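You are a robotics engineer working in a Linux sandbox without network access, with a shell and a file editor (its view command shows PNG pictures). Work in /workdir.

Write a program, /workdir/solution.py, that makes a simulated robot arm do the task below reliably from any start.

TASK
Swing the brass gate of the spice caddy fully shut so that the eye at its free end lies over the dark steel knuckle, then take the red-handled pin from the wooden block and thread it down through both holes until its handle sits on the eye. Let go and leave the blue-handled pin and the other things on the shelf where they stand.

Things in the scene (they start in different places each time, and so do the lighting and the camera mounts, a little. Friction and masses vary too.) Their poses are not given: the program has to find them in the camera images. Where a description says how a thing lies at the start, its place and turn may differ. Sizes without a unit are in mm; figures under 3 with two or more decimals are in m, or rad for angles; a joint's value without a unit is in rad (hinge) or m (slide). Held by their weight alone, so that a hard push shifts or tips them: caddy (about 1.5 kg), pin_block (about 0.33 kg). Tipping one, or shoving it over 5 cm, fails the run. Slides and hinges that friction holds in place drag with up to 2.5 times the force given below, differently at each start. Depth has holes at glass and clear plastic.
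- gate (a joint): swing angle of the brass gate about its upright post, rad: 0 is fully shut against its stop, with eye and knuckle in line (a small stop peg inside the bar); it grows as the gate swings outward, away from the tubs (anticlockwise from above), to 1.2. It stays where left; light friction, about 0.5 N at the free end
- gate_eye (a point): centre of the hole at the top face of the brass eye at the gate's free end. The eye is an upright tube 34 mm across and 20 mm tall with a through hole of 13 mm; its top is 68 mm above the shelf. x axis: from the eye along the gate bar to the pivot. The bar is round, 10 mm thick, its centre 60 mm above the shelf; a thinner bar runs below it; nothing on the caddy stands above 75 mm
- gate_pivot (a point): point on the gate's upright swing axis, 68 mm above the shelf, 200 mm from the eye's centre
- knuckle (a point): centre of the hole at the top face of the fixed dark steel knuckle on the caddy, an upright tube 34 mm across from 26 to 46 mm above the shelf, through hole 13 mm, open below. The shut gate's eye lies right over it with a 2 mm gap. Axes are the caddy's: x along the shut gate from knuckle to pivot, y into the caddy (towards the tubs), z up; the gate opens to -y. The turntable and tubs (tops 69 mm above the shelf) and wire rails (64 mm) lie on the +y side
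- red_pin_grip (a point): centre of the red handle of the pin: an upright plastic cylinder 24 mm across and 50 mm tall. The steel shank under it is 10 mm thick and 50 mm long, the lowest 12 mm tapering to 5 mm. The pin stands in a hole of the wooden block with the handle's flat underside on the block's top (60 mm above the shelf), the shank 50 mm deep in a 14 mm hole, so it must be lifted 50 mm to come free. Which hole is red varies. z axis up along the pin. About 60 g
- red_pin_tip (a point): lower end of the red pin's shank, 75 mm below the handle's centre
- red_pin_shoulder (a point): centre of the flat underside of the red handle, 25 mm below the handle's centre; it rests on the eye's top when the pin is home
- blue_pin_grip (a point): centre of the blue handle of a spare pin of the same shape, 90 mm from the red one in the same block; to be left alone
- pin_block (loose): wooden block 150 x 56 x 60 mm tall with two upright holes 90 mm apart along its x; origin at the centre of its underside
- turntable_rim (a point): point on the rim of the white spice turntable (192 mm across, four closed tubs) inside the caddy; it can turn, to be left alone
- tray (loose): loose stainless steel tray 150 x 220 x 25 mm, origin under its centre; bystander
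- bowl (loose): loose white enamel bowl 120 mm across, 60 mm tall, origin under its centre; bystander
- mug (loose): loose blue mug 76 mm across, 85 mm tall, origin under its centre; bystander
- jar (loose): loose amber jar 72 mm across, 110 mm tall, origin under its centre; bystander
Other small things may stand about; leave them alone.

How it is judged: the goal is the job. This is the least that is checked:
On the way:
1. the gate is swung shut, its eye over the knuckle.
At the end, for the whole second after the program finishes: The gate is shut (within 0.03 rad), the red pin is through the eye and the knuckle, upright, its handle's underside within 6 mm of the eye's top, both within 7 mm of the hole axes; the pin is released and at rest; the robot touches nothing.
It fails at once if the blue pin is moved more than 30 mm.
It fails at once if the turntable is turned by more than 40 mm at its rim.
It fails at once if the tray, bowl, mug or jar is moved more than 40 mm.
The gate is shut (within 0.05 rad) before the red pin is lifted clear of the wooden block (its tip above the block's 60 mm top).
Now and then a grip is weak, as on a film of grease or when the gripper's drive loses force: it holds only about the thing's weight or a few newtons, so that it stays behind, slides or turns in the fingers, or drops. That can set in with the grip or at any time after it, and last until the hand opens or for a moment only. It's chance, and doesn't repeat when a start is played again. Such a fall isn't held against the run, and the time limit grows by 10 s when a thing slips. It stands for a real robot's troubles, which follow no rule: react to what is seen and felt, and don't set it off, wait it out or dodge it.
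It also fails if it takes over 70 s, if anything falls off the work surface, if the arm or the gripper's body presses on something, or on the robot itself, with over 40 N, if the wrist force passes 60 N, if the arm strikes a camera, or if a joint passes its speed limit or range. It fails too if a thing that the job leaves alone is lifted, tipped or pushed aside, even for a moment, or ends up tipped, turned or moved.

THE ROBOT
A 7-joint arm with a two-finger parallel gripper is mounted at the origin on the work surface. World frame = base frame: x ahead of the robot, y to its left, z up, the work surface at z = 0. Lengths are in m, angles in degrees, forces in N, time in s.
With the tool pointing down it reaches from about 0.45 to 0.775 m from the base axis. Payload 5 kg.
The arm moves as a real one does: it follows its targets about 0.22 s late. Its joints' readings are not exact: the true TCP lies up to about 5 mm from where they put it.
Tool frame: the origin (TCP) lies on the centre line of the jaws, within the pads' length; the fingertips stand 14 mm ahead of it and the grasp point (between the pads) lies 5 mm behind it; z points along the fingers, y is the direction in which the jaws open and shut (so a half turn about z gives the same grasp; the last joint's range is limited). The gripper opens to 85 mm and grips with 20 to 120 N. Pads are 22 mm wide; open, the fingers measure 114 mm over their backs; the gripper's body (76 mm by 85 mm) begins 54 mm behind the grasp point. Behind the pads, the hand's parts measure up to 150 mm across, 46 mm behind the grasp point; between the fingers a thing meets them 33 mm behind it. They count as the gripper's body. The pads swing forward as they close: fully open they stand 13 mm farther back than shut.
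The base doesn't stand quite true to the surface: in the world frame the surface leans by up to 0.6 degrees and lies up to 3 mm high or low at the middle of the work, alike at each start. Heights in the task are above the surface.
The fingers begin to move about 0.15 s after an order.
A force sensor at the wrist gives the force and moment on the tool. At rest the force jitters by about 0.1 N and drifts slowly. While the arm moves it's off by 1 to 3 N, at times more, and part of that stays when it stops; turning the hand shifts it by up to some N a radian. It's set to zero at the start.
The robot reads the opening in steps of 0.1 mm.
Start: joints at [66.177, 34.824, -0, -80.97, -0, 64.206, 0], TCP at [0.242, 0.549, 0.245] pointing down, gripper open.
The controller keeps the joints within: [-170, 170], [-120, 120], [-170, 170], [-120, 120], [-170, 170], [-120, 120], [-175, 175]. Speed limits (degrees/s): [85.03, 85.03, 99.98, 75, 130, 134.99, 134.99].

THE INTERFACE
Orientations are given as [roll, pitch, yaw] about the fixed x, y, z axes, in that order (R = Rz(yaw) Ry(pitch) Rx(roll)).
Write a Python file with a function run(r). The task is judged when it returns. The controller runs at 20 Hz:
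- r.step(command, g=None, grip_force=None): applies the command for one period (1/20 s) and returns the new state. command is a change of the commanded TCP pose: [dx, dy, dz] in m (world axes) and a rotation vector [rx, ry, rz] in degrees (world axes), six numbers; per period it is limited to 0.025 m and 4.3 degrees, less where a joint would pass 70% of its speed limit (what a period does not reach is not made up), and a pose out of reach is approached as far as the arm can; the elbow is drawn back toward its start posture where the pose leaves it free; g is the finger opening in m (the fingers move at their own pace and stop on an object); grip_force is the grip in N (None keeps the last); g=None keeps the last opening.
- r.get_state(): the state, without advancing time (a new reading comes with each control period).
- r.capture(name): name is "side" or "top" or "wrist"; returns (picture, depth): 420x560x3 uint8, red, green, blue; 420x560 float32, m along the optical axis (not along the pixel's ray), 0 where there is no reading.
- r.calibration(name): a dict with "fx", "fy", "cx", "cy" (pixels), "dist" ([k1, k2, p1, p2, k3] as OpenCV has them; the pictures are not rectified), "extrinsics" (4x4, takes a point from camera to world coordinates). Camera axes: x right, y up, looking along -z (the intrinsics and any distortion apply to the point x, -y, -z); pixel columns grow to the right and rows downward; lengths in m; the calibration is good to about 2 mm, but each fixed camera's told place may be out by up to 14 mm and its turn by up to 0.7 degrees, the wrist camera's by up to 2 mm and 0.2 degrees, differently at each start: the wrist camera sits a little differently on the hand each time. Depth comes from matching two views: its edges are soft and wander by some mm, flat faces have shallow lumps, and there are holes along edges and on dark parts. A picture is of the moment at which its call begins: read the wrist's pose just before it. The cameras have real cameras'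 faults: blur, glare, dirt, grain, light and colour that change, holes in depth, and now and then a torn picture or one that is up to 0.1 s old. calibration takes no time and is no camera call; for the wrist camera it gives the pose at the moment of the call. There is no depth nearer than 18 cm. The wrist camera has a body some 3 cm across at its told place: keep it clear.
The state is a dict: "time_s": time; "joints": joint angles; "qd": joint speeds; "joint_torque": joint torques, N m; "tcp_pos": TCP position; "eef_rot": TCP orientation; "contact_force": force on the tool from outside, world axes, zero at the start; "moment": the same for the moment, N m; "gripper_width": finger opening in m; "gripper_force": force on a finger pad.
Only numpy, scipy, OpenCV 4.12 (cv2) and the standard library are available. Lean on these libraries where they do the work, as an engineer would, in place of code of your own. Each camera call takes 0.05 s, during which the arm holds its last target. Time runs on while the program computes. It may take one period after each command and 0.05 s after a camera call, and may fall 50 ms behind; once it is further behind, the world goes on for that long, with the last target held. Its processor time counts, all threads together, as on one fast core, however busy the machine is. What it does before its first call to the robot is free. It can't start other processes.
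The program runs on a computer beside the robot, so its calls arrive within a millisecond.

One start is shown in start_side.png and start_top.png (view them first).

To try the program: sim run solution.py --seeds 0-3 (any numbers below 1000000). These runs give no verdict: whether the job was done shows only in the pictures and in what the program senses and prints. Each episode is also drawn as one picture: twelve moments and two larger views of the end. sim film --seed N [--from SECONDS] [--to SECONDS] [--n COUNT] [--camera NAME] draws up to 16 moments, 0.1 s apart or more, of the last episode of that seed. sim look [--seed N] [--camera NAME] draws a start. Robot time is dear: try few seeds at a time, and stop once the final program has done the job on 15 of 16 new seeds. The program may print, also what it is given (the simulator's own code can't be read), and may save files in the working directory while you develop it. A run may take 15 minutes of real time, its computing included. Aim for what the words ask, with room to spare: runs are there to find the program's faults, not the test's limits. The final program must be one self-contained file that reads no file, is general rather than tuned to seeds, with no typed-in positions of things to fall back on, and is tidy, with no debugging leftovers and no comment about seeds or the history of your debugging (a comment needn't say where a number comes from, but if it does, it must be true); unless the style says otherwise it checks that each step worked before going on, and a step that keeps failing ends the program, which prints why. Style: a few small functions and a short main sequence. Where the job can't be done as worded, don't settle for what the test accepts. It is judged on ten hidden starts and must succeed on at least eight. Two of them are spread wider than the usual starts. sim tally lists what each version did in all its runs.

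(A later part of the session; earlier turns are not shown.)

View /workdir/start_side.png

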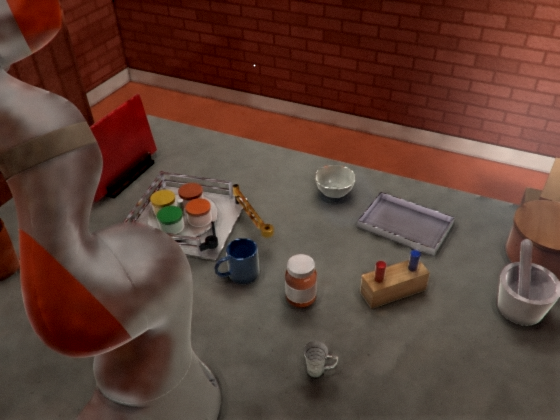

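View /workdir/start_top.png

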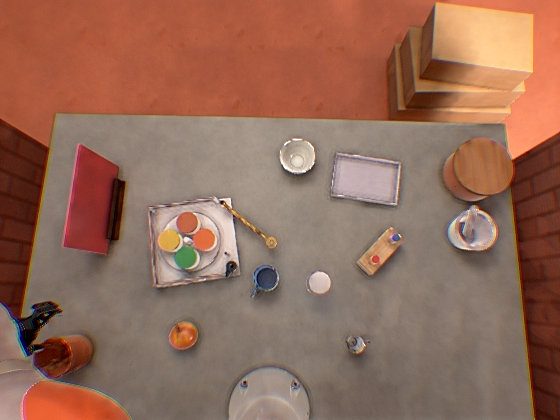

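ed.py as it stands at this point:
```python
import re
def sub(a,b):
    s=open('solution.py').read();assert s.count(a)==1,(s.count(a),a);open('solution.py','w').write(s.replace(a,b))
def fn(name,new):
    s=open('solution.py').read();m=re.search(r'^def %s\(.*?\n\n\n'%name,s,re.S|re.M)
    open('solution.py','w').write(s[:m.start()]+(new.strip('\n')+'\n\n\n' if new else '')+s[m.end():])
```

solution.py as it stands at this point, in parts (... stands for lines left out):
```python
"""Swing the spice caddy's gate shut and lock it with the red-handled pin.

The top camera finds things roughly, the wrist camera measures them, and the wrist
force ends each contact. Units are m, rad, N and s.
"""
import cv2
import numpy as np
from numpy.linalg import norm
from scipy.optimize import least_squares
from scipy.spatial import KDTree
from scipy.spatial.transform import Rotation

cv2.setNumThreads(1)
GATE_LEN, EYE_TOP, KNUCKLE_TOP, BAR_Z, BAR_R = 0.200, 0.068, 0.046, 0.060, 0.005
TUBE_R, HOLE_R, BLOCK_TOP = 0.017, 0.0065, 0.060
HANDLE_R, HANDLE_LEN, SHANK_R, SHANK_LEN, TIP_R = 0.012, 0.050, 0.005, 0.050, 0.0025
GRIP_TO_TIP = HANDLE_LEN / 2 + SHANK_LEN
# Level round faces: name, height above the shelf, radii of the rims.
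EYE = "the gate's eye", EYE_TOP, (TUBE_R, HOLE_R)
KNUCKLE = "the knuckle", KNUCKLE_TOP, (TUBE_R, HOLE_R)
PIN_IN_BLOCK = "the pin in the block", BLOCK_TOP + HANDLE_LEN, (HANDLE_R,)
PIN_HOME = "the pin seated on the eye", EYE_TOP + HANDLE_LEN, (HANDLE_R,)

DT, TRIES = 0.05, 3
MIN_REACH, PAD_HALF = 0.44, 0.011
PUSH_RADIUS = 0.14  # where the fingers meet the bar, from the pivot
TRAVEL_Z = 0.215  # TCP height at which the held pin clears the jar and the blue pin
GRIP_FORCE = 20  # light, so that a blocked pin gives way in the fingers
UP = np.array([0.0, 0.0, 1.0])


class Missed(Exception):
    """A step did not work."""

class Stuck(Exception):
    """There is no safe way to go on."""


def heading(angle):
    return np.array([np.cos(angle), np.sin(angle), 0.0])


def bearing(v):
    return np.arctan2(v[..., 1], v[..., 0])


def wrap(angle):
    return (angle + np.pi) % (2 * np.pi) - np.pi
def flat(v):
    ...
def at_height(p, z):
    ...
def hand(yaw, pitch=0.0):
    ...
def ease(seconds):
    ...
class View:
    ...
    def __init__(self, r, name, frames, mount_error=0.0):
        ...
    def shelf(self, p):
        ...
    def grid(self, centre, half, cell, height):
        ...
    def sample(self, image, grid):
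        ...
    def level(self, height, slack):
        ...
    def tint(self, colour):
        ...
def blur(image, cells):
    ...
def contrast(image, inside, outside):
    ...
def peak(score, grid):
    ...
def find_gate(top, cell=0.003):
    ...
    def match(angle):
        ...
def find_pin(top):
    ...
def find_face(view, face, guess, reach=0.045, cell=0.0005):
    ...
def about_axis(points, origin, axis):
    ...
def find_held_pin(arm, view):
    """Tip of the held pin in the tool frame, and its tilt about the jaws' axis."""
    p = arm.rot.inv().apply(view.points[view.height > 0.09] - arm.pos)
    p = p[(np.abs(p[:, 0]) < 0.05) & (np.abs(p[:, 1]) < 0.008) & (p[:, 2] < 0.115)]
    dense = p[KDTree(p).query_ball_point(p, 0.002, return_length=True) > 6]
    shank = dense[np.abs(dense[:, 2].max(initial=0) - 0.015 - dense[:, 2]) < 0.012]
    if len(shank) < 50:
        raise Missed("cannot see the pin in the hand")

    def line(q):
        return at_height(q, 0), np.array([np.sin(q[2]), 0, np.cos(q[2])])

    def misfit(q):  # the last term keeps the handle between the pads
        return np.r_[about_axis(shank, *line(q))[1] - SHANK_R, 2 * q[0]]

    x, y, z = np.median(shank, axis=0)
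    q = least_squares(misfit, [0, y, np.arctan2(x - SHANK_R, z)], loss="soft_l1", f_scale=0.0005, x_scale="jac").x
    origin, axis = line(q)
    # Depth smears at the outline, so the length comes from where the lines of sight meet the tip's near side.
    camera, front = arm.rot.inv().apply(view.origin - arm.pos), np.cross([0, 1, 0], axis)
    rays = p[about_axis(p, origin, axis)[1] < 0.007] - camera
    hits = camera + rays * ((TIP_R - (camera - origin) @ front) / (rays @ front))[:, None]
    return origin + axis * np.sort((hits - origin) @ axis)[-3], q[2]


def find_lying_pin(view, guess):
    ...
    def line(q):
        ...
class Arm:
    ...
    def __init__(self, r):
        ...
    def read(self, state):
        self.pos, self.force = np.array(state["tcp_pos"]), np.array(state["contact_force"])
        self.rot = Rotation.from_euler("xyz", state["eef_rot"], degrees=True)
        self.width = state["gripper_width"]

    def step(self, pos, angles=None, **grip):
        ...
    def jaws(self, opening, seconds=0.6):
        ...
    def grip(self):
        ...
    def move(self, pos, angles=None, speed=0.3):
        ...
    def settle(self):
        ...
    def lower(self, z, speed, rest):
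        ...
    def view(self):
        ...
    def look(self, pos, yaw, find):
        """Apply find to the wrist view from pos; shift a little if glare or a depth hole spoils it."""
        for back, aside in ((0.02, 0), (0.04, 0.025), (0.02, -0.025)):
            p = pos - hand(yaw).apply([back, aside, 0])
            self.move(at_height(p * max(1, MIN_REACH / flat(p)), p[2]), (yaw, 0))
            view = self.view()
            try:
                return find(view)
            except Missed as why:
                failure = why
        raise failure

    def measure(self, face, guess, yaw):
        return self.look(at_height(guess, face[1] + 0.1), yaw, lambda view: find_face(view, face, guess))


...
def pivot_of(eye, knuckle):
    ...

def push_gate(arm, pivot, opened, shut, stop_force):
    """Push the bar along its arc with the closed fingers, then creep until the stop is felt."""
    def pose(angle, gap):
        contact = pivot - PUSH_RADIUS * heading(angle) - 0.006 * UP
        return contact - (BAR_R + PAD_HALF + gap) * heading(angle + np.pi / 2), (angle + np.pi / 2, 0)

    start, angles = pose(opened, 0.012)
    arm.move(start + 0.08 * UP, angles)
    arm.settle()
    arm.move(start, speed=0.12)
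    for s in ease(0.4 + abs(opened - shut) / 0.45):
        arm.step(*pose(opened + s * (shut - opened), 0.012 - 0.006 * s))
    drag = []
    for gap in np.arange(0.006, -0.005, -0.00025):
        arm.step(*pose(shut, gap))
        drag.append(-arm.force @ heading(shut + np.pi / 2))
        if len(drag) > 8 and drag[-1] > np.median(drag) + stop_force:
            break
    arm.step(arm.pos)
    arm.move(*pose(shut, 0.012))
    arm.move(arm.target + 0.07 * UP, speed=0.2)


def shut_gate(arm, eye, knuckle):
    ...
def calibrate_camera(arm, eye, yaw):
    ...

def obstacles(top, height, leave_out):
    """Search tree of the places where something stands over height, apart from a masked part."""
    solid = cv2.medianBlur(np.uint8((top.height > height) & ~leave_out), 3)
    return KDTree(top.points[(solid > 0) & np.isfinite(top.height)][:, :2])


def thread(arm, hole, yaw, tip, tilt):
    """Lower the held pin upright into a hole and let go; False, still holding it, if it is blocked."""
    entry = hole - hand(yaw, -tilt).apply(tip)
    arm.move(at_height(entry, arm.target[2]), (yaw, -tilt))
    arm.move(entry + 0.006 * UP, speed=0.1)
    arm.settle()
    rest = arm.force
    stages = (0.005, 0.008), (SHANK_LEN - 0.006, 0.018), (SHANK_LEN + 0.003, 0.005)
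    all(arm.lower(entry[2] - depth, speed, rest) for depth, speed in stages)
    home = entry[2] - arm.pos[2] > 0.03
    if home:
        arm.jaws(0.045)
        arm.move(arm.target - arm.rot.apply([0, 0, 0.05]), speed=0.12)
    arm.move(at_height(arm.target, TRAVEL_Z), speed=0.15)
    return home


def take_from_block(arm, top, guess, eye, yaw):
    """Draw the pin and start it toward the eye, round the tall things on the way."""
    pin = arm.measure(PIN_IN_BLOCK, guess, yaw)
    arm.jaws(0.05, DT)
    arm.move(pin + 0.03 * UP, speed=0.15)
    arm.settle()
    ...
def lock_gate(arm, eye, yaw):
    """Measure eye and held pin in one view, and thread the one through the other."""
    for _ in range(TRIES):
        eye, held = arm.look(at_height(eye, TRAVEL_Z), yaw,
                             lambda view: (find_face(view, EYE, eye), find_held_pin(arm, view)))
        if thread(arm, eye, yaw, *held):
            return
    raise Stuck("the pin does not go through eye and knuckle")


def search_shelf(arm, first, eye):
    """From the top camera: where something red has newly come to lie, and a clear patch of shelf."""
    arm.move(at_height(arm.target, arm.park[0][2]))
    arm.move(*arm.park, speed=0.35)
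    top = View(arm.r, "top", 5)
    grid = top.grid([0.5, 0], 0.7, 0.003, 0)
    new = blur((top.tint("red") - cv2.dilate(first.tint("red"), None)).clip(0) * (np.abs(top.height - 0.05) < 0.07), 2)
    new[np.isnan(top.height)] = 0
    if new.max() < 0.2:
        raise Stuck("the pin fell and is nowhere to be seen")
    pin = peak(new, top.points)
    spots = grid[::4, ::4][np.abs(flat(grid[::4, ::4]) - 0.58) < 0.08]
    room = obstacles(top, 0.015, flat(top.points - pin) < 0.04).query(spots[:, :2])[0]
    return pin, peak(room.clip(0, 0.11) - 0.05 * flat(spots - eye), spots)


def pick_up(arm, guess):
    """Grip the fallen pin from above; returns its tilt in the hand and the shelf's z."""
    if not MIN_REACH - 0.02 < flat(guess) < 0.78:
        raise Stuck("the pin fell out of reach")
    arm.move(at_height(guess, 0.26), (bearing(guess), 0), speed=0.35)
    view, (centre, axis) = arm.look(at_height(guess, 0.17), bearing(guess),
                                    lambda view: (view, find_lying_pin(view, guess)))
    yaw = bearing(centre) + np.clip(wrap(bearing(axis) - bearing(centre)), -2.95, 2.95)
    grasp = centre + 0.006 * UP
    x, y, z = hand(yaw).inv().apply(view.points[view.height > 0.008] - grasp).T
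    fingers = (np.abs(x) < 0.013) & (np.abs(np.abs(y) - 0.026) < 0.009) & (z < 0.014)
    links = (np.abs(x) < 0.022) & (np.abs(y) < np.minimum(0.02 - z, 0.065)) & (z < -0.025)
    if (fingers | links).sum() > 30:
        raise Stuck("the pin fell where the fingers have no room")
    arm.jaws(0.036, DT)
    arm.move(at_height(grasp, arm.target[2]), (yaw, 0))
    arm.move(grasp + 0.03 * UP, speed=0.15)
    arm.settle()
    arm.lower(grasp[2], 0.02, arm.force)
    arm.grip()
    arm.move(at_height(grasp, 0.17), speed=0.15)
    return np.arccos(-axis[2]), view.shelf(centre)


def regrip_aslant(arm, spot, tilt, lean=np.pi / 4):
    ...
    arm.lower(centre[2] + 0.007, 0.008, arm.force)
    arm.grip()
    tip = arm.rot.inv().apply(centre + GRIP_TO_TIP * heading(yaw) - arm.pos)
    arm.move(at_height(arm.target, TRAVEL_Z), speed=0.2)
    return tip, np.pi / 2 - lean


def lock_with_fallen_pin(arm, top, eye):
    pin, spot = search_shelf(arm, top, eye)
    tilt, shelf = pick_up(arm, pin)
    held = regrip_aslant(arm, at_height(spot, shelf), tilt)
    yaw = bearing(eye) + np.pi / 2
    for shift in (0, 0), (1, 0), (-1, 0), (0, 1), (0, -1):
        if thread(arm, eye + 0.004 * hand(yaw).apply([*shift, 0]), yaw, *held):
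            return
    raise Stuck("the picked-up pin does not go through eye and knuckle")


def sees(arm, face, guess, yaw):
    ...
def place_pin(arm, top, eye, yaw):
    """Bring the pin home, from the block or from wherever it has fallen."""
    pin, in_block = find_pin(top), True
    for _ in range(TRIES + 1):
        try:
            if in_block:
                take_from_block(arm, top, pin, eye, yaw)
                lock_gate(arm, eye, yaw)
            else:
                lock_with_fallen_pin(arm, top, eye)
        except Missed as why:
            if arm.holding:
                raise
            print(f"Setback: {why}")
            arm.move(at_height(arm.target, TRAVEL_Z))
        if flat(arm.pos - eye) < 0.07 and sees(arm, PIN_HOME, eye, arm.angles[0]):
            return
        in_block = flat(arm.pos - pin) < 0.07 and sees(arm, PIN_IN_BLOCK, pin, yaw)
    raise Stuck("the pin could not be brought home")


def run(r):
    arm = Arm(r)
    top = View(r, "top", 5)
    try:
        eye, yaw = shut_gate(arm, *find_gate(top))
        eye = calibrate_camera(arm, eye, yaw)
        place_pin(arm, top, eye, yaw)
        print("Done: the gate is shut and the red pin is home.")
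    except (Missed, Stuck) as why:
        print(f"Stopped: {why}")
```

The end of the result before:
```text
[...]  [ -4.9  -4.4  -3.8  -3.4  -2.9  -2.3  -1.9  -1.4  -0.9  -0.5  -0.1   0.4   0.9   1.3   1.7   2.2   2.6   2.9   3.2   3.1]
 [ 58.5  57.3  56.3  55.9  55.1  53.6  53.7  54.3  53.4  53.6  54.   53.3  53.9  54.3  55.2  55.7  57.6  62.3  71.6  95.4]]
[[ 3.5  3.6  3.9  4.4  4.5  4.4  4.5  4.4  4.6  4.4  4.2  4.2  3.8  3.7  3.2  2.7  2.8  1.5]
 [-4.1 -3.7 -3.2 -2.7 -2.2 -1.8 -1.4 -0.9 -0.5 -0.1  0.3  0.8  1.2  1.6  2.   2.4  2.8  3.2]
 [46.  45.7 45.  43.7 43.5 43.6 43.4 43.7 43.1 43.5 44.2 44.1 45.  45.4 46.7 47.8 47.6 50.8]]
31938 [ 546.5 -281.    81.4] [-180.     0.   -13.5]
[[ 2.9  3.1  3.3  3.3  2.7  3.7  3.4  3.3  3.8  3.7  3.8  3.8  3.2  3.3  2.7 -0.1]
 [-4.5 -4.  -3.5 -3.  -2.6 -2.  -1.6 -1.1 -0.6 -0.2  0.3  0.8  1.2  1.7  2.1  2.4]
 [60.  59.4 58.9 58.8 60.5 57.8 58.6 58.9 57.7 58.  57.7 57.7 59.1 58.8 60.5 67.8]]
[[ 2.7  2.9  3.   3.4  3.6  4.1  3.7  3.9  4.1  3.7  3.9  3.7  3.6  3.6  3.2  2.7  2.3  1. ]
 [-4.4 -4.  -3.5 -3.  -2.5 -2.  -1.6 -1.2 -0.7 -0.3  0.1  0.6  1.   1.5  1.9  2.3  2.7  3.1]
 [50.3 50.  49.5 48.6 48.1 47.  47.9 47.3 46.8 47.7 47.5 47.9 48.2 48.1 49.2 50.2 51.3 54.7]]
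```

```bash
cd /workdir; cat > e2.py <<'E'
from ed import *
sub('''    def misfit(q):  # the last term keeps the handle between the pads
        return np.r_[about_axis(shank, *line(q))[1] - SHANK_R, 2 * q[0]]''','''    def misfit(q):  # soft depth makes the shank look thin; the last term keeps the handle between the pads
        return np.r_[about_axis(shank, *line(q))[1] - 0.8 * SHANK_R, 2 * q[0]]''')
sub("(0.005, 0.008), (SHANK_LEN - 0.006, 0.018), (SHANK_LEN + 0.003, 0.005)","(0.004, 0.009), (SHANK_LEN - 0.004, 0.012), (SHANK_LEN + 0.002, 0.004)")
sub('''spoils it."""
''','''spoils it."""
        if not MIN_REACH - 0.06 < flat(pos) < MAX_REACH:
            raise Stuck(f"the place to work at, {pos[:2].round(2)}, is out of reach")
''')
sub('''    if not MIN_REACH - 0.02 < flat(guess) < 0.78:
        raise Stuck("the pin fell out of reach")
''','''    if not MIN_REACH - 0.02 < flat(guess) < MAX_REACH:
        raise Stuck("the pin fell out of reach")
''')
sub("MIN_REACH, PAD_HALF = 0.44, 0.011","MIN_REACH, MAX_REACH, PAD_HALF = 0.44, 0.80, 0.011")
E
python3 e2.py; cat solution.py trace.txt > p.py; sim run p.py --seeds 5,11,22,23
```

```text
seed 5: ran (35.79 s, 1.09 s of it while the program computed)
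  peaks (forces smoothed over 0.04 s; joint_speed as a share of its limit): {'wrist_N': 18.15, 'joint_speed': 0.62}
  printed:
    4.0 find_face [0.4783 0.2121 0.0468]
    5.2 find_face [0.485  0.1265 0.0658]
    11.0 find_face [0.4783 0.2121 0.0661]
    13.3 find_face [0.4823 0.2091 0.066 ]
    16.3 find_face [ 0.496  -0.443   0.1062]
    21.8 find_held_pin (([0.0003, 0.0001, 0.0693]), (0.008954301884761354))
    24.4 take_from_block None
    25.5 find_face [0.4788 0.2087 0.0663]
    25.5 find_held_pin (([0.0001, 0.0002, 0.0699]), (0.0015967224933028784))
    28.2 lower True [0.4788 0.2089 0.1338] [-0.1 -0.2  0.1] [  22.   35.    2. -100.   -1.   45.   32.]
    31.7 lower True [0.4788 0.2089 0.0927] [-0.1 -0.5  0. ] [  23.   39.    0. -101.   -0.   40.   32.]
    31.9 lower False [0.4789 0.209  0.0909] [-2.6 -1.6 19.1] [  23.   40.    0. -101.   -0.   40.   32.]
    33.5 thread True
    34.5 find_face [0.4788 0.2087 0.1163]
    Done: the gate is shut and the red pin is home.
seed 11: ran (35.23 s, 1.13 s of it while the program computed)
  peaks (forces smoothed over 0.04 s; joint_speed as a share of its limit): {'wrist_N': 36.48, 'joint_speed': 0.63}
  printed:
    4.4 find_face [0.4671 0.0746 0.0427]
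    5.7 find_face [ 0.4625 -0.02    0.0642]
    12.4 find_face [0.4671 0.0751 0.0644]
    14.8 find_face [0.4676 0.0756 0.0643]
    16.9 find_face [ 0.352  -0.2745  0.1055]
    22.3 find_held_pin (([-0.0005, -0.0003,  0.071 ]), (-0.008850335037379859))
    24.0 take_from_block None
    25.0 find_face [0.4681 0.0746 0.0644]
    25.1 find_held_pin (([-0.    , -0.0005,  0.0683]), (0.004220026111676239))
    27.8 lower True [0.4682 0.0741 0.1303] [-0.2 -0.3  0.1] [  10.   31.   -1. -109.    1.   41.   25.]
    31.3 lower True [0.4683 0.0741 0.0893] [-2.6 -0.6 13. ] [   9.   36.   -0. -109.    0.   35.   25.]
    31.4 lower False [0.4683 0.0741 0.0889] [-7.5 -1.1 35.2] [   9.   36.   -0. -109.    0.   35.   25.]
    32.9 thread True
    33.9 find_face [0.4681 0.0741 0.1144]
    Done: the gate is shut and the red pin is home.
seed 22: ran (35.37 s, 1.12 s of it while the program computed)
  peaks (forces smoothed over 0.04 s; joint_speed as a share of its limit): {'wrist_N': 47.1, 'joint_speed': 0.65}
  printed:
    4.8 find_face RAISED cannot see the knuckle
    5.9 find_face [ 0.4381 -0.0282  0.0433]
    7.5 find_face [ 0.487  -0.1425  0.0646]
    14.6 find_face [ 0.4386 -0.0277  0.0653]
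    16.9 find_face [ 0.4406 -0.0277  0.0653]
    18.6 find_face [ 0.5595 -0.287   0.106 ]
    24.0 find_held_pin (([ 0.0005, -0.0005,  0.0692]), (0.010303437656695426))
    25.2 take_from_block None
    26.0 find_face [ 0.4401 -0.0291  0.0651]
    26.0 find_held_pin (([ 0.0005, -0.0004,  0.068 ]), (0.00847523665505844))
    28.8 lower True [ 0.4402 -0.0293  0.1306] [-0.1 -0.1 -0.1] [  -4.   28.    1. -114.   -1.   39.   -8.]
    31.7 lower False [ 0.4403 -0.0293  0.0972] [-8.5  0.3 44.9] [  -4.   32.    0. -114.   -0.   34.   -8.]
    33.2 thread True
    34.1 find_face [ 0.4406 -0.0296  0.1151]
    Done: the gate is shut and the red pin is home.
seed 23: ran (36.83 s, 1.03 s of it while the program computed)
  peaks (forces smoothed over 0.04 s; joint_speed as a share of its limit): {'wrist_N': 32.39, 'joint_speed': 0.66}
  printed:
    4.0 find_face [0.4116 0.2459 0.0496]
    5.3 find_face [0.43   0.1035 0.0686]
    12.5 find_face [0.4116 0.2459 0.0693]
    14.8 find_face [0.4136 0.2449 0.0691]
    17.7 find_face [ 0.495  -0.386   0.1092]
    23.0 find_held_pin (([ 0.0002, -0.0001,  0.0709]), (0.006425635218099838))
    25.6 take_from_block None
    26.6 find_face [0.4126 0.2444 0.0696]
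    26.6 find_held_pin (([ 0.0002, -0.0001,  0.0695]), (0.0003547935888792916))
    29.3 lower True [0.4124 0.2444 0.1366] [0.3 0.5 0.6] [  28.   31.    3. -108.   -2.   42.   46.]
    32.8 lower True [0.4124 0.2444 0.0956] [0.1 0.  0.4] [  30.   35.    1. -108.   -1.   36.   45.]
    33.0 lower False [0.4125 0.2444 0.0939] [-5.8 -3.8 33.5] [  30.   35.    1. -108.   -1.   36.   45.]
    34.5 thread True
    35.5 find_face [0.4126 0.2444 0.1195]
    Done: the gate is shut and the red pin is home.
seed 5 drawn, picture: /workdir/pics/film_47_5.png
seed 11 drawn, picture: /workdir/pics/film_47_11.png
seed 22 drawn, picture: /workdir/pics/film_47_22.png
seed 23 drawn, picture: /workdir/pics/film_47_23.png
4 run
```

```bash
cd /workdir; sim film --seed 22 --from 23.5 --to 34.5 --n 12 --camera wrist; cp $(ls -t pics/*.png | head -1) pics/a.png
```

View /workdir/pics/a.png

```text
picture: /workdir/pics/part_0_22.png
```

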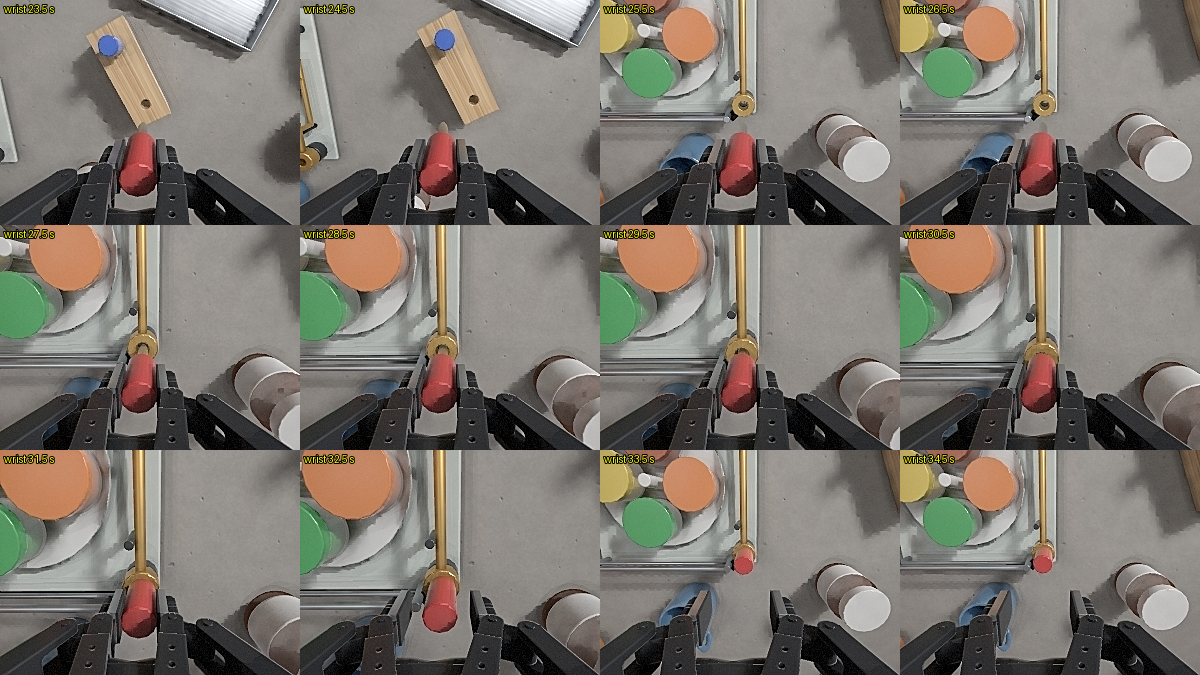

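```bash
cd /workdir; cat > e3.py <<'E'
from ed import *
sub('''  # soft depth makes the shank look thin; the last''','''  # the last''')
sub("- 0.8 * SHANK_R","- (SHANK_R - SOFTNESS)")
sub("((TIP_R - (camera","((TIP_R - SOFTNESS - (camera")
sub("UP = np","SOFTNESS = 0.001  # soft depth edges take this much off a thin rod's radius\nUP = np")
sub("(0.004, 0.009), (SHANK_LEN - 0.004, 0.012), (SHANK_LEN + 0.002, 0.004)","(0.005, 0.008), (0.028, 0.014), (SHANK_LEN - 0.005, 0.008), (SHANK_LEN + 0.003, 0.004)")
E
python3 e3.py
cat > drop.txt <<'E'

_st=Arm.step;_D={}
def _step(self,pos,angles=None,**g):
    if self.holding and 'p' not in _D: _D['p']=self.pos
    if self.holding and 'done' not in _D and flat(self.pos-_D['p'])>0.05+(_D['p'][0]*1e4%10)*0.02:
        _D['done']=5;print('DROP',self.pos)
    if _D.get('done',0)>0:
        _D['done']-=1;g=dict(g=0.035 if _D['done'] else 0)
    _st(self,pos,angles,**g)
Arm.step=_step
import pickle
_fl=find_lying_pin
def find_lying_pin(v,g):
    pickle.dump((v.__dict__,g),open('/workdir/d/ly%d.pkl'%(abs(g[0])*1e4),'wb'));return _fl(v,g)
E
cat solution.py trace.txt drop.txt > p.py; sim run p.py --seeds 9,10,12
```

```text
seed 9: ran (64.43 s, 0.93 s of it while the program computed)
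  peaks (forces smoothed over 0.04 s; joint_speed as a share of its limit): {'wrist_N': 25.83, 'joint_speed': 0.61}
  printed:
    4.3 find_face [0.4861 0.0753 0.0475]
    5.6 find_face [ 0.5625 -0.053   0.0661]
    12.8 find_face [0.4866 0.0748 0.0669]
    15.1 find_face [0.4891 0.0738 0.0667]
    17.4 find_face [ 0.5015 -0.3915  0.1075]
    22.7 find_held_pin (([-0.0003, -0.0002,  0.0723]), (-0.0024663512922584955))
    DROP [ 0.583  -0.25    0.2149]
    24.3 take_from_block RAISED the pin is not in the fingers
    Setback: the pin is not in the fingers
    26.9 search_shelf (([ 0.5907, -0.0308,  0.0212]), ([ 0.544 , -0.04  ,  0.0002]))
    30.4 find_lying_pin (([ 0.5865, -0.0482,  0.0098]), ([ 0.0197, -0.9997, -0.0122]))
    35.0 lower True [ 0.5865 -0.0482  0.0198] [0.2 0.1 0.4] [ -1.  53.  -5. -88.   7.  40.  79.]
    36.8 pick_up ((1.5585542596617812), (-0.0017773440093858603))
    43.1 lower False [ 0.544  -0.0401  0.0164] [-5.5  0.3 25.7] [-10.  50.   7. -96.  -8.  35. -84.]
    46.3 lower True [ 0.544  -0.04    0.0185] [-0.2  0.5 -0.1] [ -44.   66.   28.  -86.   19.   52. -127.]
    48.1 regrip_aslant (([0.0479, 0.    , 0.058 ]), 0.7853981633974483)
    53.6 lower True [0.4862 0.0802 0.1379] [-0.1  0.1 -0.3] [ 42.  46. -14. -98. -36.  61. -44.]
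    55.3 lower True [0.4862 0.0802 0.1162] [ 0.3  0.2 -0. ] [ 44.  48. -17. -98. -34.  59. -44.]
    57.4 lower True [0.4862 0.0802 0.0979] [-0.3  0.1  0.3] [ 45.  51. -19. -98. -32.  57. -44.]
    59.4 lower True [0.4861 0.0802 0.0892] [-0.6  0.6 -0. ] [ 46.  52. -20. -98. -31.  56. -44.]
    61.1 thread True
    63.1 find_face [0.4883 0.0721 0.117 ]
    Done: the gate is shut and the red pin is home.
seed 10: ran (34.3 s, 1.0 s of it while the program computed)
  peaks (forces smoothed over 0.04 s; joint_speed as a share of its limit): {'wrist_N': 4.43, 'joint_speed': 0.57}
  printed:
    4.3 find_face [0.5098 0.0982 0.0424]
    5.6 find_face [ 0.5245 -0.031   0.0635]
    12.7 find_face [0.5098 0.0982 0.064 ]
    15.1 find_face [0.5133 0.1002 0.0638]
    17.1 find_face [ 0.5355 -0.2685  0.1046]
    22.6 find_held_pin (([-0.    ,  0.    ,  0.0731]), (-0.00048008396927262876))
    DROP [ 0.5454 -0.1092  0.215 ]
    24.0 take_from_block RAISED the pin is not in the fingers
    Setback: the pin is not in the fingers
    25.3 find_face RAISED cannot see the pin seated on the eye
    26.4 find_face RAISED cannot see the pin seated on the eye
    27.5 find_face RAISED cannot see the pin seated on the eye
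    29.5 search_shelf (([0.5711, 0.0341, 0.0174]), ([ 0.556 , -0.028 , -0.0067]))
    33.0 find_lying_pin (([0.5764, 0.0324, 0.0072]), ([ 0.6427, -0.766 , -0.0096]))
    33.0 pick_up RAISED the pin fell where the fingers have no room
    Stopped: the pin fell where the fingers have no room
seed 12: ran (64.36 s, 0.86 s of it while the program computed)
  peaks (forces smoothed over 0.04 s; joint_speed as a share of its limit): {'wrist_N': 19.61, 'joint_speed': 0.63}
  printed:
    4.0 find_face [0.4224 0.0834 0.049 ]
    5.3 find_face [ 0.4325 -0.031   0.068 ]
    11.6 find_face [0.4219 0.0829 0.0685]
    13.9 find_face [0.4264 0.0809 0.071 ]
    16.3 find_face [ 0.396  -0.3615  0.1093]
    21.7 find_held_pin (([0.0002, 0.0006, 0.0737]), (-0.0005689225442555641))
    DROP [ 0.4412 -0.3194  0.215 ]
    22.9 take_from_block RAISED the pin is not in the fingers
    Setback: the pin is not in the fingers
    25.7 search_shelf (([ 0.5293, -0.1618,  0.0172]), ([ 0.508 , -0.052 , -0.0059]))
    29.5 find_lying_pin (([ 0.5354, -0.1724,  0.0108]), ([-0.5131, -0.8583, -0.0113]))
    34.4 lower True [ 0.5353 -0.1724  0.0208] [ 0.2 -0.2  0.1] [-13.  51.  -6. -93.   8.  37.  97.]
    36.3 pick_up ((1.5594991651894772), (-0.0005950159820846923))
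    43.1 lower True [ 0.508  -0.052   0.0169] [-0.1 -0.3  1. ] [ -12.   47.    8. -102.  -10.   31.  -83.]
    46.3 lower True [ 0.508  -0.052   0.0197] [0.2 0.1 0.5] [ -49.   64.   30.  -93.   18.   48. -129.]
    48.1 regrip_aslant (([0.0479, 0.0001, 0.058 ]), 0.7853981633974483)
    53.6 lower True [0.4218 0.0867 0.1422] [-0.2 -0.1  0.3] [  43.   40.   -8. -109.  -40.   61.  -35.]
    55.3 lower True [0.4218 0.0868 0.1205] [-0.9  0.6  0.5] [  46.   43.  -12. -108.  -39.   58.  -36.]
    57.4 lower True [0.4217 0.0875 0.1022] [-0.5  0.8  0.5] [  48.   46.  -14. -108.  -37.   55.  -36.]
    59.4 lower True [0.4216 0.0878 0.0936] [-0.6  0.7  0.3] [  50.   47.  -17. -108.  -35.   54.  -37.]
    61.1 thread True
    63.1 find_face [0.4237 0.0792 0.1188]
    Done: the gate is shut and the red pin is home.
seed 9 drawn, picture: /workdir/pics/film_50_9.png
seed 10 drawn, picture: /workdir/pics/film_50_10.png
seed 12 drawn, picture: /workdir/pics/film_50_12.png
3 run
```

View /workdir/pics/film_50_9.png

View /workdir/pics/film_50_10.png

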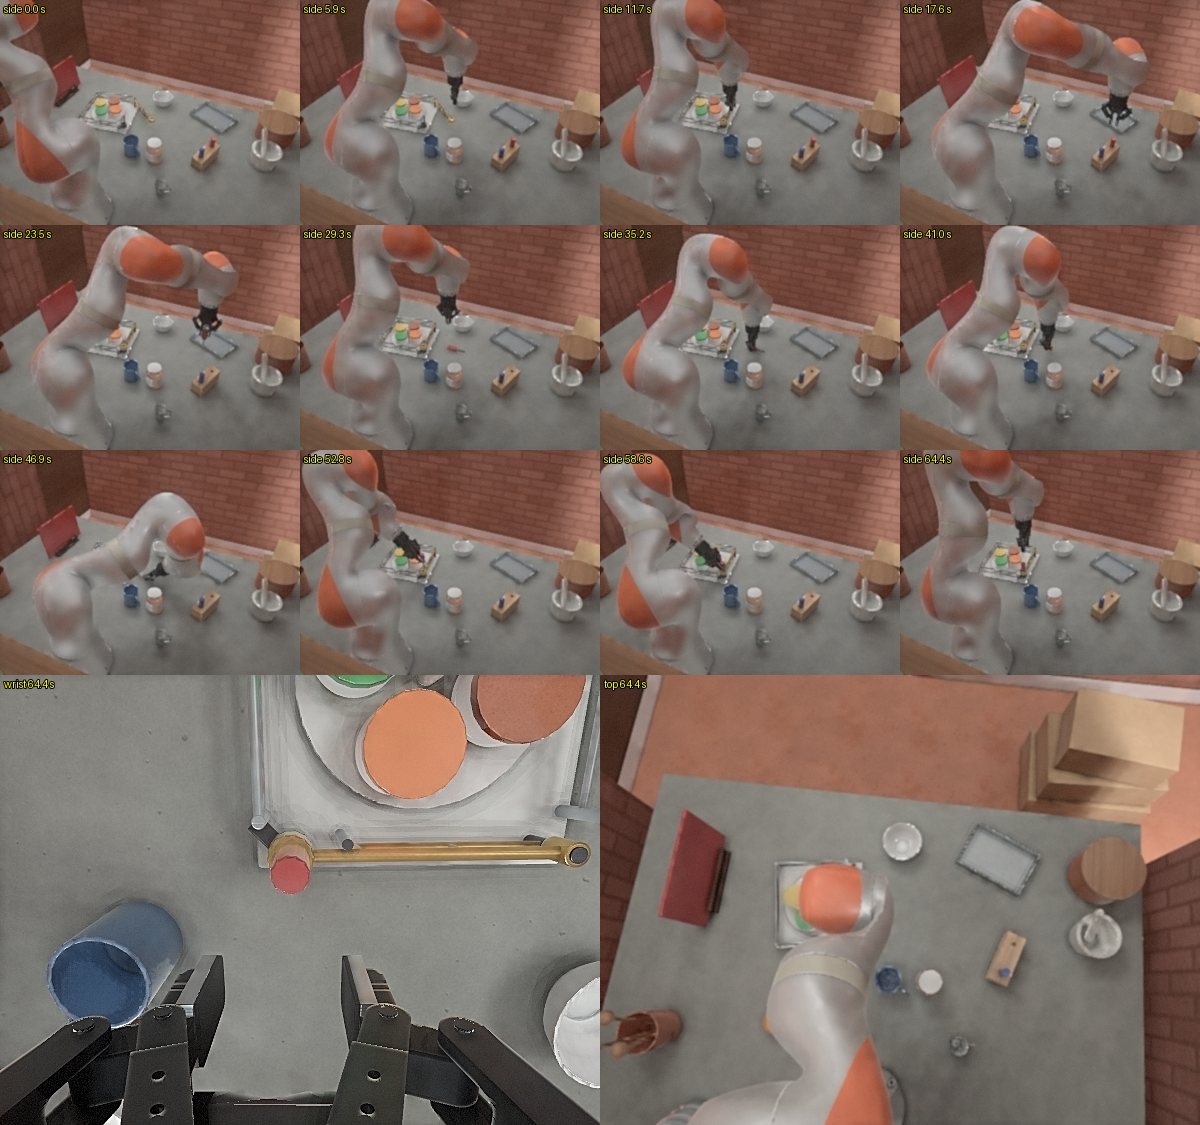

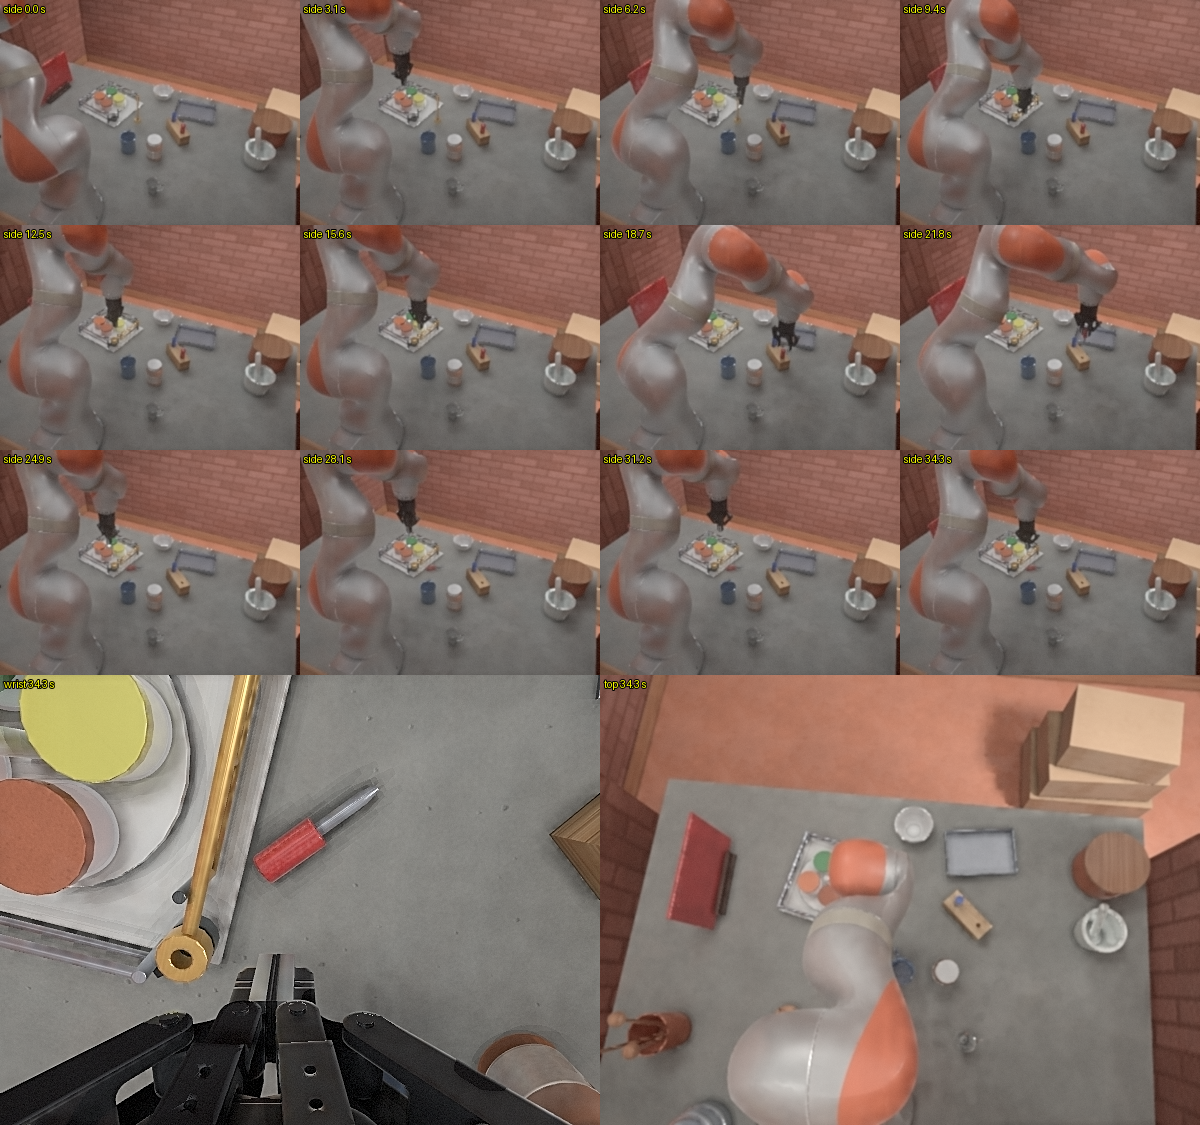

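```bash
cd /workdir; cat > e4.py <<'E'
from ed import *
sub("import cv2\n","from itertools import product\n\nimport cv2\n")
sub("MIN_REACH, MAX_REACH, PAD_HALF = 0.44, 0.80, 0.011","MIN_REACH, MAX_REACH = 0.43, 0.80\nPAD_HALF, FINGERTIP = 0.011, 0.014")
sub('''self.width = state["gripper_width"]''','''self.width, self.squeeze = state["gripper_width"], state["gripper_force"]''')
sub("((0.02, 0), (0.04, 0.025), (0.02, -0.025))","((0, 0), (0.025, 0.02), (0.01, -0.025))")
sub('''        return self.look(at_height(guess, face[1] + 0.1), yaw, lambda view: find_face(view, face, guess))
''','''        above = at_height(guess - 0.02 * heading(yaw), face[1] + 0.1)
        return self.look(above, yaw, lambda view: find_face(view, face, guess))
''')
fn('shut_gate','''
def survey_gate(arm, top):
    """The open gate's eye, the knuckle, and the direction from the knuckle to the pivot."""
    eye, knuckle = find_gate(top)
    yaw = bearing(pivot_of(eye, knuckle) - knuckle) + np.pi / 2
    arm.move(*arm.park)
    arm.jaws(0, DT)
    arm.move(at_height(knuckle, CROSSING_Z), (yaw, 0))
    knuckle, eye = arm.measure(KNUCKLE, knuckle, yaw), arm.measure(EYE, eye, yaw)
    return eye, knuckle, bearing(pivot_of(eye, knuckle) - knuckle)


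def shut_gate(arm, eye, knuckle, shut):
    """Push the gate until its eye is seen over the knuckle; returns the eye's place."""
    pivot = at_height(knuckle + GATE_LEN * heading(shut), eye[2])
    pushes = 0
    while wrap(bearing(pivot - eye) - shut) > 0.01:
        pushes += 1
        if pushes > TRIES:
            raise Stuck("the gate does not shut")
        push_gate(arm, pivot, bearing(pivot - eye), shut, 1.3 * pushes)
        eye = arm.measure(EYE, knuckle, shut + np.pi / 2)
    return eye
''')
sub("GRIP_FORCE = 20  # light, so that a blocked pin gives way in the fingers","CROSSING_Z = 0.26  # TCP height on the way in from the parking place\nGRIP_FORCE = 20")
sub('''    start, angles = pose(opened, 0.012)
''','''    start, angles = pose(opened, 0.012)
    arm.jaws(0, DT)
''')
fn('thread','''
def thread(arm, hole, yaw, tip, tilt):
    """Lower the held pin upright into a hole and let go; False, still holding it, if it does not enter."""
    entry = hole - hand(yaw, -tilt).apply(tip)
    arm.move(at_height(entry, arm.target[2]), (yaw, -tilt))
    arm.move(entry + 0.006 * UP, speed=0.1)
    arm.settle()
    rest = arm.force
    for depth, speed in (0.005, 0.008), (0.028, 0.012), (SHANK_LEN - 0.006, 0.008), (SHANK_LEN + 0.005, 0.004):
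        if not arm.lower(entry[2] - depth, speed, rest):
            break
    entered = entry[2] - arm.pos[2] > 0.01
    if entered:
        arm.jaws(0.045)
        arm.move(arm.target - arm.rot.apply([0, 0, 0.05]), speed=0.12)
    arm.move(at_height(arm.target, TRAVEL_Z), speed=0.15)
    return entered
''')
fn('take_from_block','''
def take_from_block(arm, guess, yaw):
    """Draw the pin from the block; put it back if it has slid in the fingers."""
    pin = arm.measure(PIN_IN_BLOCK, guess, yaw)
    arm.jaws(0.05, DT)
    arm.move(pin + 0.03 * UP, speed=0.15)
    arm.settle()
    arm.move(pin - HANDLE_LEN / 2 * UP, speed=0.08)
    arm.settle()
    arm.grip()
    arm.move(at_height(pin, TRAVEL_Z), speed=0.1)
    tip, tilt = arm.look(arm.target, yaw, lambda view: find_held_pin(arm, view))
    if norm(tip - GRIP_TO_TIP * UP) > 0.01 and thread(arm, pin - HANDLE_LEN * UP, yaw, tip, tilt):
        raise Missed("the pin slid in the fingers and was put back")


def carry(arm, top, eye):
    """Carry the pin to above the eye, on the curve that keeps farthest from tall things."""
    start, end = arm.target, at_height(eye, TRAVEL_Z)
    tall = obstacles(top, 0.078, flat(top.points - start) < 0.045)
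    s = ease(flat(end - start) / 0.2)[:, None]
    paths = [start + s * (end - start) + 4 * s * (1 - s) * bulge * heading(bearing(start + end))
             for bulge in (0.03, 0.07, 0.11)]
    for pos in max(paths, key=lambda path: tall.query(path[:, :2])[0].clip(0, 0.08).sum()):
        arm.step(pos)
''')
fn('search_shelf','''
def search_shelf(arm, first, eye):
    """Where something red has newly come to lie, and a clear patch of shelf; None if nothing has."""
    arm.move(at_height(arm.target, CROSSING_Z))
    arm.move(*arm.park)
    top = View(arm.r, "top", 5)
    low = top.level(0.05, 0.07)
    new = blur((top.tint("red") - cv2.dilate(first.tint("red"), None)).clip(0) * low, 2) * low
    new *= blur(np.float32(np.abs(top.height - first.height) > 0.01), 2)
    if new.max() < 0.15:
        return None
    pin = peak(new, top.points)
    spots = top.grid(eye, 0.4, 0.01, 0)
    spots = spots[np.abs(flat(spots) - 0.58) < 0.08]
    room = obstacles(top, 0.015, flat(top.points - pin) < 0.04).query(spots[:, :2])[0]
    return pin, peak(room.clip(0, 0.11) - 0.05 * flat(spots - eye), spots)
''')
fn('pick_up','''
def free_grasp(view, centre, axis):
    """The most upright grip on the lying handle that leaves the hand clear of other things."""
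    things = view.points[(view.height > 0.008) & (flat(view.points - centre) < 0.15)]
    for twist, pitch, shift in product((0, 0.2, -0.2), (0, 0.25, -0.25, 0.5, -0.5), (0, 0.012, -0.012)):
        turn = wrap(bearing(axis) + twist - bearing(centre))
        if abs(turn) > 2.95 or pitch * np.cos(turn) > 0.26:  # last joint's range; stretched wrist
            continue
        angles = bearing(centre) + turn, pitch
        pos = centre + shift * axis + (FINGERTIP * np.cos(pitch) + PAD_HALF * np.sin(abs(pitch)) - 0.0085) * UP
        x, y, z = hand(*angles).inv().apply(things - pos).T
        x, y = np.abs(x), np.abs(y)
        fingers = (x < 0.014) & (y > 0.017) & (y < 0.035) & (z < FINGERTIP)
        body = (x < np.where(z < -0.055, 0.042, 0.023)) & (y < np.minimum(0.02 - z, 0.07)) & (z < -0.025)
        if (fingers | body).sum() < 15:
            return pos, angles
    raise Stuck("the pin fell where the fingers have no room")


def pick_up(arm, guess):
    """Lift the fallen pin; returns its tip and tilt in the hand."""
    view, (centre, axis) = arm.look(at_height(guess, 0.19), arm.angles[0],
                                    lambda view: (view, find_lying_pin(view, guess)))
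    if flat(centre) < MIN_REACH - 0.01:
        raise Stuck("the pin fell out of reach")
    grasp, (yaw, pitch) = free_grasp(view, centre, axis)
    before = grasp - hand(yaw, pitch).apply(0.02 * UP)
    above = grasp - hand(yaw, pitch).apply(0.16 * UP)
    arm.jaws(0.036, DT)
    arm.move(above, (yaw, pitch))
    arm.settle()
    arm.move(before, speed=0.15)
    arm.move(grasp + 0.003 * UP, speed=0.04)
    arm.settle()
    arm.lower(grasp[2], 0.008, arm.force)
    arm.grip()
    tilt = np.arccos(-axis[2]) - pitch
    tip = arm.rot.inv().apply(centre - arm.pos) * [1, 0, 1] + GRIP_TO_TIP * tilted(tilt)
    arm.move(above, speed=0.15)
    return tip, tilt
''')
fn('regrip_aslant','''
def regrip_aslant(arm, spot, tip, tilt, lean=np.pi / 4):
    """Lay the pin down at spot and grip it with the hand leaning back over the handle; returns tip and tilt."""
    yaw, pitch = bearing(spot) + np.pi / 2, np.pi / 2 - tilt
    centre = spot + HANDLE_R * UP
    point = centre + GRIP_TO_TIP * heading(yaw)
    laid = point - hand(yaw, pitch).apply(tip)
    arm.move(at_height(laid, 0.17), (yaw, pitch))
    arm.move(laid + 0.008 * UP, speed=0.15)
    arm.settle()
    arm.lower(laid[2] - 0.001, 0.008, arm.force)
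    arm.jaws(0.032, 0.4)
    arm.move(centre + 0.012 * UP)
    arm.move(centre + 0.012 * UP, (yaw, lean))
    arm.settle()
    arm.lower(centre[2] + 0.007, 0.008, arm.force)
    arm.grip()
    tip = arm.rot.inv().apply(point - arm.pos)
    arm.move(at_height(arm.target, TRAVEL_Z), speed=0.2)
    return tip, np.pi / 2 - lean
''')
fn('lock_with_fallen_pin','''
def lock_with_fallen_pin(arm, eye, shut, pin, spot):
    """Make sure the fall left the gate shut, then bring the pin upright and thread it."""
    yaw = bearing(eye) + np.pi / 2
    arm.move(at_height(eye, CROSSING_Z), (yaw, 0))
    eye = shut_gate(arm, arm.measure(EYE, eye, yaw), eye, shut)
    held = regrip_aslant(arm, at_height(spot, eye[2] - EYE_TOP), *pick_up(arm, pin))
    for shift in (0, 0), (1, 0), (-1, 0), (0, 1), (0, -1):
        if thread(arm, eye + 0.004 * hand(yaw).apply([*shift, 0]), yaw, *held):
            return
    raise Stuck("the picked-up pin does not enter the eye")
''')
sub("the pin does not go through eye and knuckle","the pin does not enter the eye")
fn('sees','''
def seen_below(arm, face, place):
    """Whether the hand is over a place and finds a face there."""
    try:
        return flat(arm.pos - place) < 0.05 and arm.measure(face, place, arm.angles[0]) is not None
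    except Missed:
        return False
''')
fn('place_pin','''
def place_pin(arm, top, eye, shut):
    """Bring the pin home, from the block or from wherever it has fallen, and see that it is."""
    pin, fallen = find_pin(top), None
    for _ in range(TRIES + 1):
        try:
            if fallen:
                lock_with_fallen_pin(arm, eye, shut, *fallen)
            else:
                take_from_block(arm, pin, shut)
                carry(arm, top, eye)
                lock_gate(arm, eye, shut)
        except Missed as why:
            if arm.holding and arm.squeeze > GRIP_FORCE / 2:
                raise
            print(f"Setback: {why}")
            arm.jaws(arm.width, DT)
            arm.move(at_height(arm.target, TRAVEL_Z), speed=0.15)
        if seen_below(arm, PIN_HOME, eye):
            return
        fallen = None if seen_below(arm, PIN_IN_BLOCK, pin) else search_shelf(arm, top, eye)
    raise Stuck("the pin could not be brought home")
''')
sub('''        eye, yaw = shut_gate(arm, *find_gate(top))
        eye = calibrate_camera(arm, eye, yaw)
        place_pin(arm, top, eye, yaw)
''','''        eye, knuckle, shut = survey_gate(arm, top)
        eye = shut_gate(arm, eye, knuckle, shut)
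        eye = calibrate_camera(arm, eye, shut)
        place_pin(arm, top, eye, shut)
''')
sub('''def bearing(v):''','''def tilted(tilt):
    """The tool's z axis turned about the jaws' axis, in the tool frame."""
    return np.array([np.sin(tilt), 0.0, np.cos(tilt)])


def bearing(v):''')
sub("np.array([np.sin(q[2]), 0, np.cos(q[2])])","tilted(q[2])")
E
python3 e4.py; sed -i 's/pick_up regrip/free_grasp pick_up regrip/' trace.txt
cat solution.py trace.txt drop.txt > p.py; sim run p.py --seeds 10,14,17
```

```text
seed 10: stopped at 90.00 s: out of time (90.0 s, 1.03 s of it while the program computed)
  peaks (forces smoothed over 0.04 s; joint_speed as a share of its limit): {'wrist_N': 9.56, 'joint_speed': 0.69}
  printed:
    4.1 find_face [0.5098 0.0982 0.0424]
    5.5 find_face [ 0.5245 -0.031   0.0635]
    12.7 find_face [0.5103 0.0982 0.0639]
    15.0 find_face [0.5138 0.1002 0.0638]
    17.0 find_face [ 0.5355 -0.2685  0.1046]
    22.4 find_held_pin (([0.0003, 0.0002, 0.0725]), (0.0033296037250495083))
    22.4 take_from_block None
    DROP [ 0.5544 -0.0998  0.215 ]
    Setback: the pin is not in the fingers
    25.5 find_face RAISED cannot see the pin seated on the eye
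    26.5 find_face RAISED cannot see the pin seated on the eye
    27.5 find_face RAISED cannot see the pin seated on the eye
    29.8 search_shelf (([0.5577, 0.0426, 0.0147]), ([ 0.553 , -0.0326, -0.0067]))
    32.6 find_face [0.5125 0.0979 0.0646]
    33.7 find_lying_pin (([0.5658, 0.037 , 0.0073]), ([ 0.2096, -0.9777, -0.0078]))
    33.8 free_grasp (([0.5683, 0.0253, 0.0127]), ((-1.3595885335811762), 0))
    39.8 lower True [0.5683 0.0253 0.0141] [ 0.4 -0.2 -0.1] [  8.  52.  -7. -92.  10.  37.  73.]
    41.7 pick_up (([0.063 , 0.    , 0.0062]), (1.562998420344134))
    47.4 lower True [ 0.5537 -0.0206  0.0147] [-0.   0.4 -0.2] [ -8.  51.   7. -94.  -9.  35. -82.]
    50.6 lower True [ 0.553  -0.0326  0.017 ] [-0.4  0.2  0.1] [ -42.   67.   28.  -85.   19.   52. -127.]
    51.9 regrip_aslant RAISED the pin is not in the fingers
    Setback: the pin is not in the fingers
    55.5 search_shelf (([ 0.5433, -0.017 ,  0.0146]), ([ 0.553 , -0.0326, -0.0067]))
    59.0 find_face [0.513  0.0969 0.0648]
    60.1 find_lying_pin (([ 0.5537, -0.0331,  0.0071]), ([0.0737, 0.9973, 0.0072]))
    60.2 free_grasp (([ 0.5537, -0.0331,  0.0126]), ((1.4970347466446008), 0))
    63.3 lower True [ 0.5536 -0.033   0.014 ] [-0.2 -0.   0. ] [ -3.  51.  -1. -94.   1.  35. -90.]
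    65.2 pick_up (([0.0749, 0.    , 0.0052]), (1.5780066794852863))
    68.2 lower True [ 0.5529 -0.0324  0.0149] [-0.6  0.1  0.4] [ -3.  50.  -0. -94.  -0.  35. -89.]
    71.4 lower True [ 0.553  -0.0325  0.0172] [ 0.2  0.  -0.1] [ -41.   66.   26.  -85.   22.   53. -129.]
    73.2 regrip_aslant (([0.0478, 0.0001, 0.0581]), 0.7853981633974483)
    78.6 lower False [0.5116 0.1041 0.1378] [-0.7  1.1  7.7] [ 43.  48. -15. -93. -35.  63. -47.]
    79.1 thread False
    82.1 lower True [0.5108 0.1081 0.136 ] [-0.4 -0.3  0. ] [ 46.  49. -19. -93. -32.  62. -49.]
    84.0 lower True [0.5108 0.1081 0.1137] [-0.2 -0.2 -0.4] [ 47.  51. -19. -93. -31.  60. -48.]
    86.0 lower True [0.5108 0.1081 0.0972] [ 0.   0.1 -0.1] [ 47.  53. -20. -93. -30.  58. -47.]
    88.0 lower False [0.5108 0.1079 0.0887] [-0.4 -1.   8.8] [ 47.  54. -20. -92. -30.  58. -47.]
    89.7 thread True
seed 14: ran (60.36 s, 1.26 s of it while the program computed)
  peaks (forces smoothed over 0.04 s; joint_speed as a share of its limit): {'wrist_N': 14.85, 'joint_speed': 0.67}
  printed:
    4.8 find_face [ 0.4871 -0.0247  0.0455]
    6.7 find_face [ 0.5635 -0.1445  0.0651]
    14.1 find_face [ 0.4876 -0.0252  0.0656]
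    16.3 find_face [ 0.4896 -0.0247  0.0655]
    18.0 find_face [ 0.57   -0.269   0.1066]
    23.5 find_held_pin (([0.0004, 0.0003, 0.0727]), (-0.001448638078577711))
    23.5 take_from_block None
    DROP [ 0.5682 -0.1969  0.215 ]
    Setback: the pin is not in the fingers
    26.1 find_face RAISED cannot see the pin seated on the eye
    27.2 find_face RAISED cannot see the pin seated on the eye
    28.2 find_face RAISED cannot see the pin seated on the eye
    30.9 search_shelf (([ 0.4414, -0.1132,  0.0234]), ([ 0.5888, -0.1159, -0.0024]))
    34.2 find_face [ 0.4888 -0.0259  0.0656]
    35.4 find_lying_pin (([ 0.4518, -0.1255,  0.0089]), ([0.8359, 0.5488, 0.0034]))
    35.4 free_grasp (([ 0.4518, -0.1255,  0.0167]), ((0.7809290332563098), 0.25))
    39.0 lower True [ 0.4518 -0.1255  0.0181] [-0.3 -0.2 -0.2] [ -29.   44.    7. -115.   28.   19.  -96.]
    40.9 pick_up (([0.0707, 0.    , 0.026 ]), (1.324197900564495))
    44.9 lower True [ 0.5744 -0.1194  0.0182] [-0.2  0.3  0.2] [ -25.   55.    9.  -87.   10.   41. -106.]
    47.6 lower True [ 0.5889 -0.1159  0.0181] [-0.  -0.3  0.3] [ -44.   69.   23.  -75.   24.   58. -127.]
    49.4 regrip_aslant (([ 0.0478, -0.0001,  0.0581]), 0.7853981633974483)
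    55.0 lower True [ 0.4894 -0.0186  0.137 ] [ 0.7 -0.1  0. ] [ 32.  46. -16. -99. -35.  61. -44.]
    55.7 lower False [ 0.4894 -0.0188  0.1299] [-0.3  0.7 11.8] [ 32.  47. -17. -99. -34.  60. -44.]
    57.1 thread True
    59.1 find_face [ 0.4873 -0.0264  0.1155]
    Done: the gate is shut and the red pin is home.
seed 17: ran (33.27 s, 1.02 s of it while the program computed)
  peaks (forces smoothed over 0.04 s; joint_speed as a share of its limit): {'wrist_N': 4.72, 'joint_speed': 0.61}
  printed:
    4.6 find_face [0.4498 0.0247 0.0472]
    5.8 find_face [ 0.4665 -0.0755  0.0663]
    12.1 find_face [0.4503 0.0247 0.0672]
    14.3 find_face [0.4543 0.0227 0.0666]
    16.2 find_face [ 0.4115 -0.2815  0.1079]
    21.6 find_held_pin (([ 0.0007, -0.0006,  0.071 ]), (0.007335381724157859))
    21.6 take_from_block None
    DROP [ 0.4606 -0.1327  0.215 ]
    Setback: the pin is not in the fingers
    24.5 find_face RAISED cannot see the pin seated on the eye
    25.5 find_face RAISED cannot see the pin seated on the eye
    26.5 find_face RAISED cannot see the pin seated on the eye
    29.0 search_shelf (([0.1059, 0.0767, 0.0162]), ([ 0.4913, -0.0983, -0.01  ]))
    32.0 find_face [0.4513 0.0217 0.0686]
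    32.0 pick_up RAISED the place to work at, [0.11 0.08], is out of reach
    Stopped: the place to work at, [0.11 0.08], is out of reach
seed 10 drawn, picture: /workdir/pics/film_53_10.png
seed 14 drawn, picture: /workdir/pics/film_53_14.png
seed 17 drawn, picture: /workdir/pics/film_53_17.png
3 run
```

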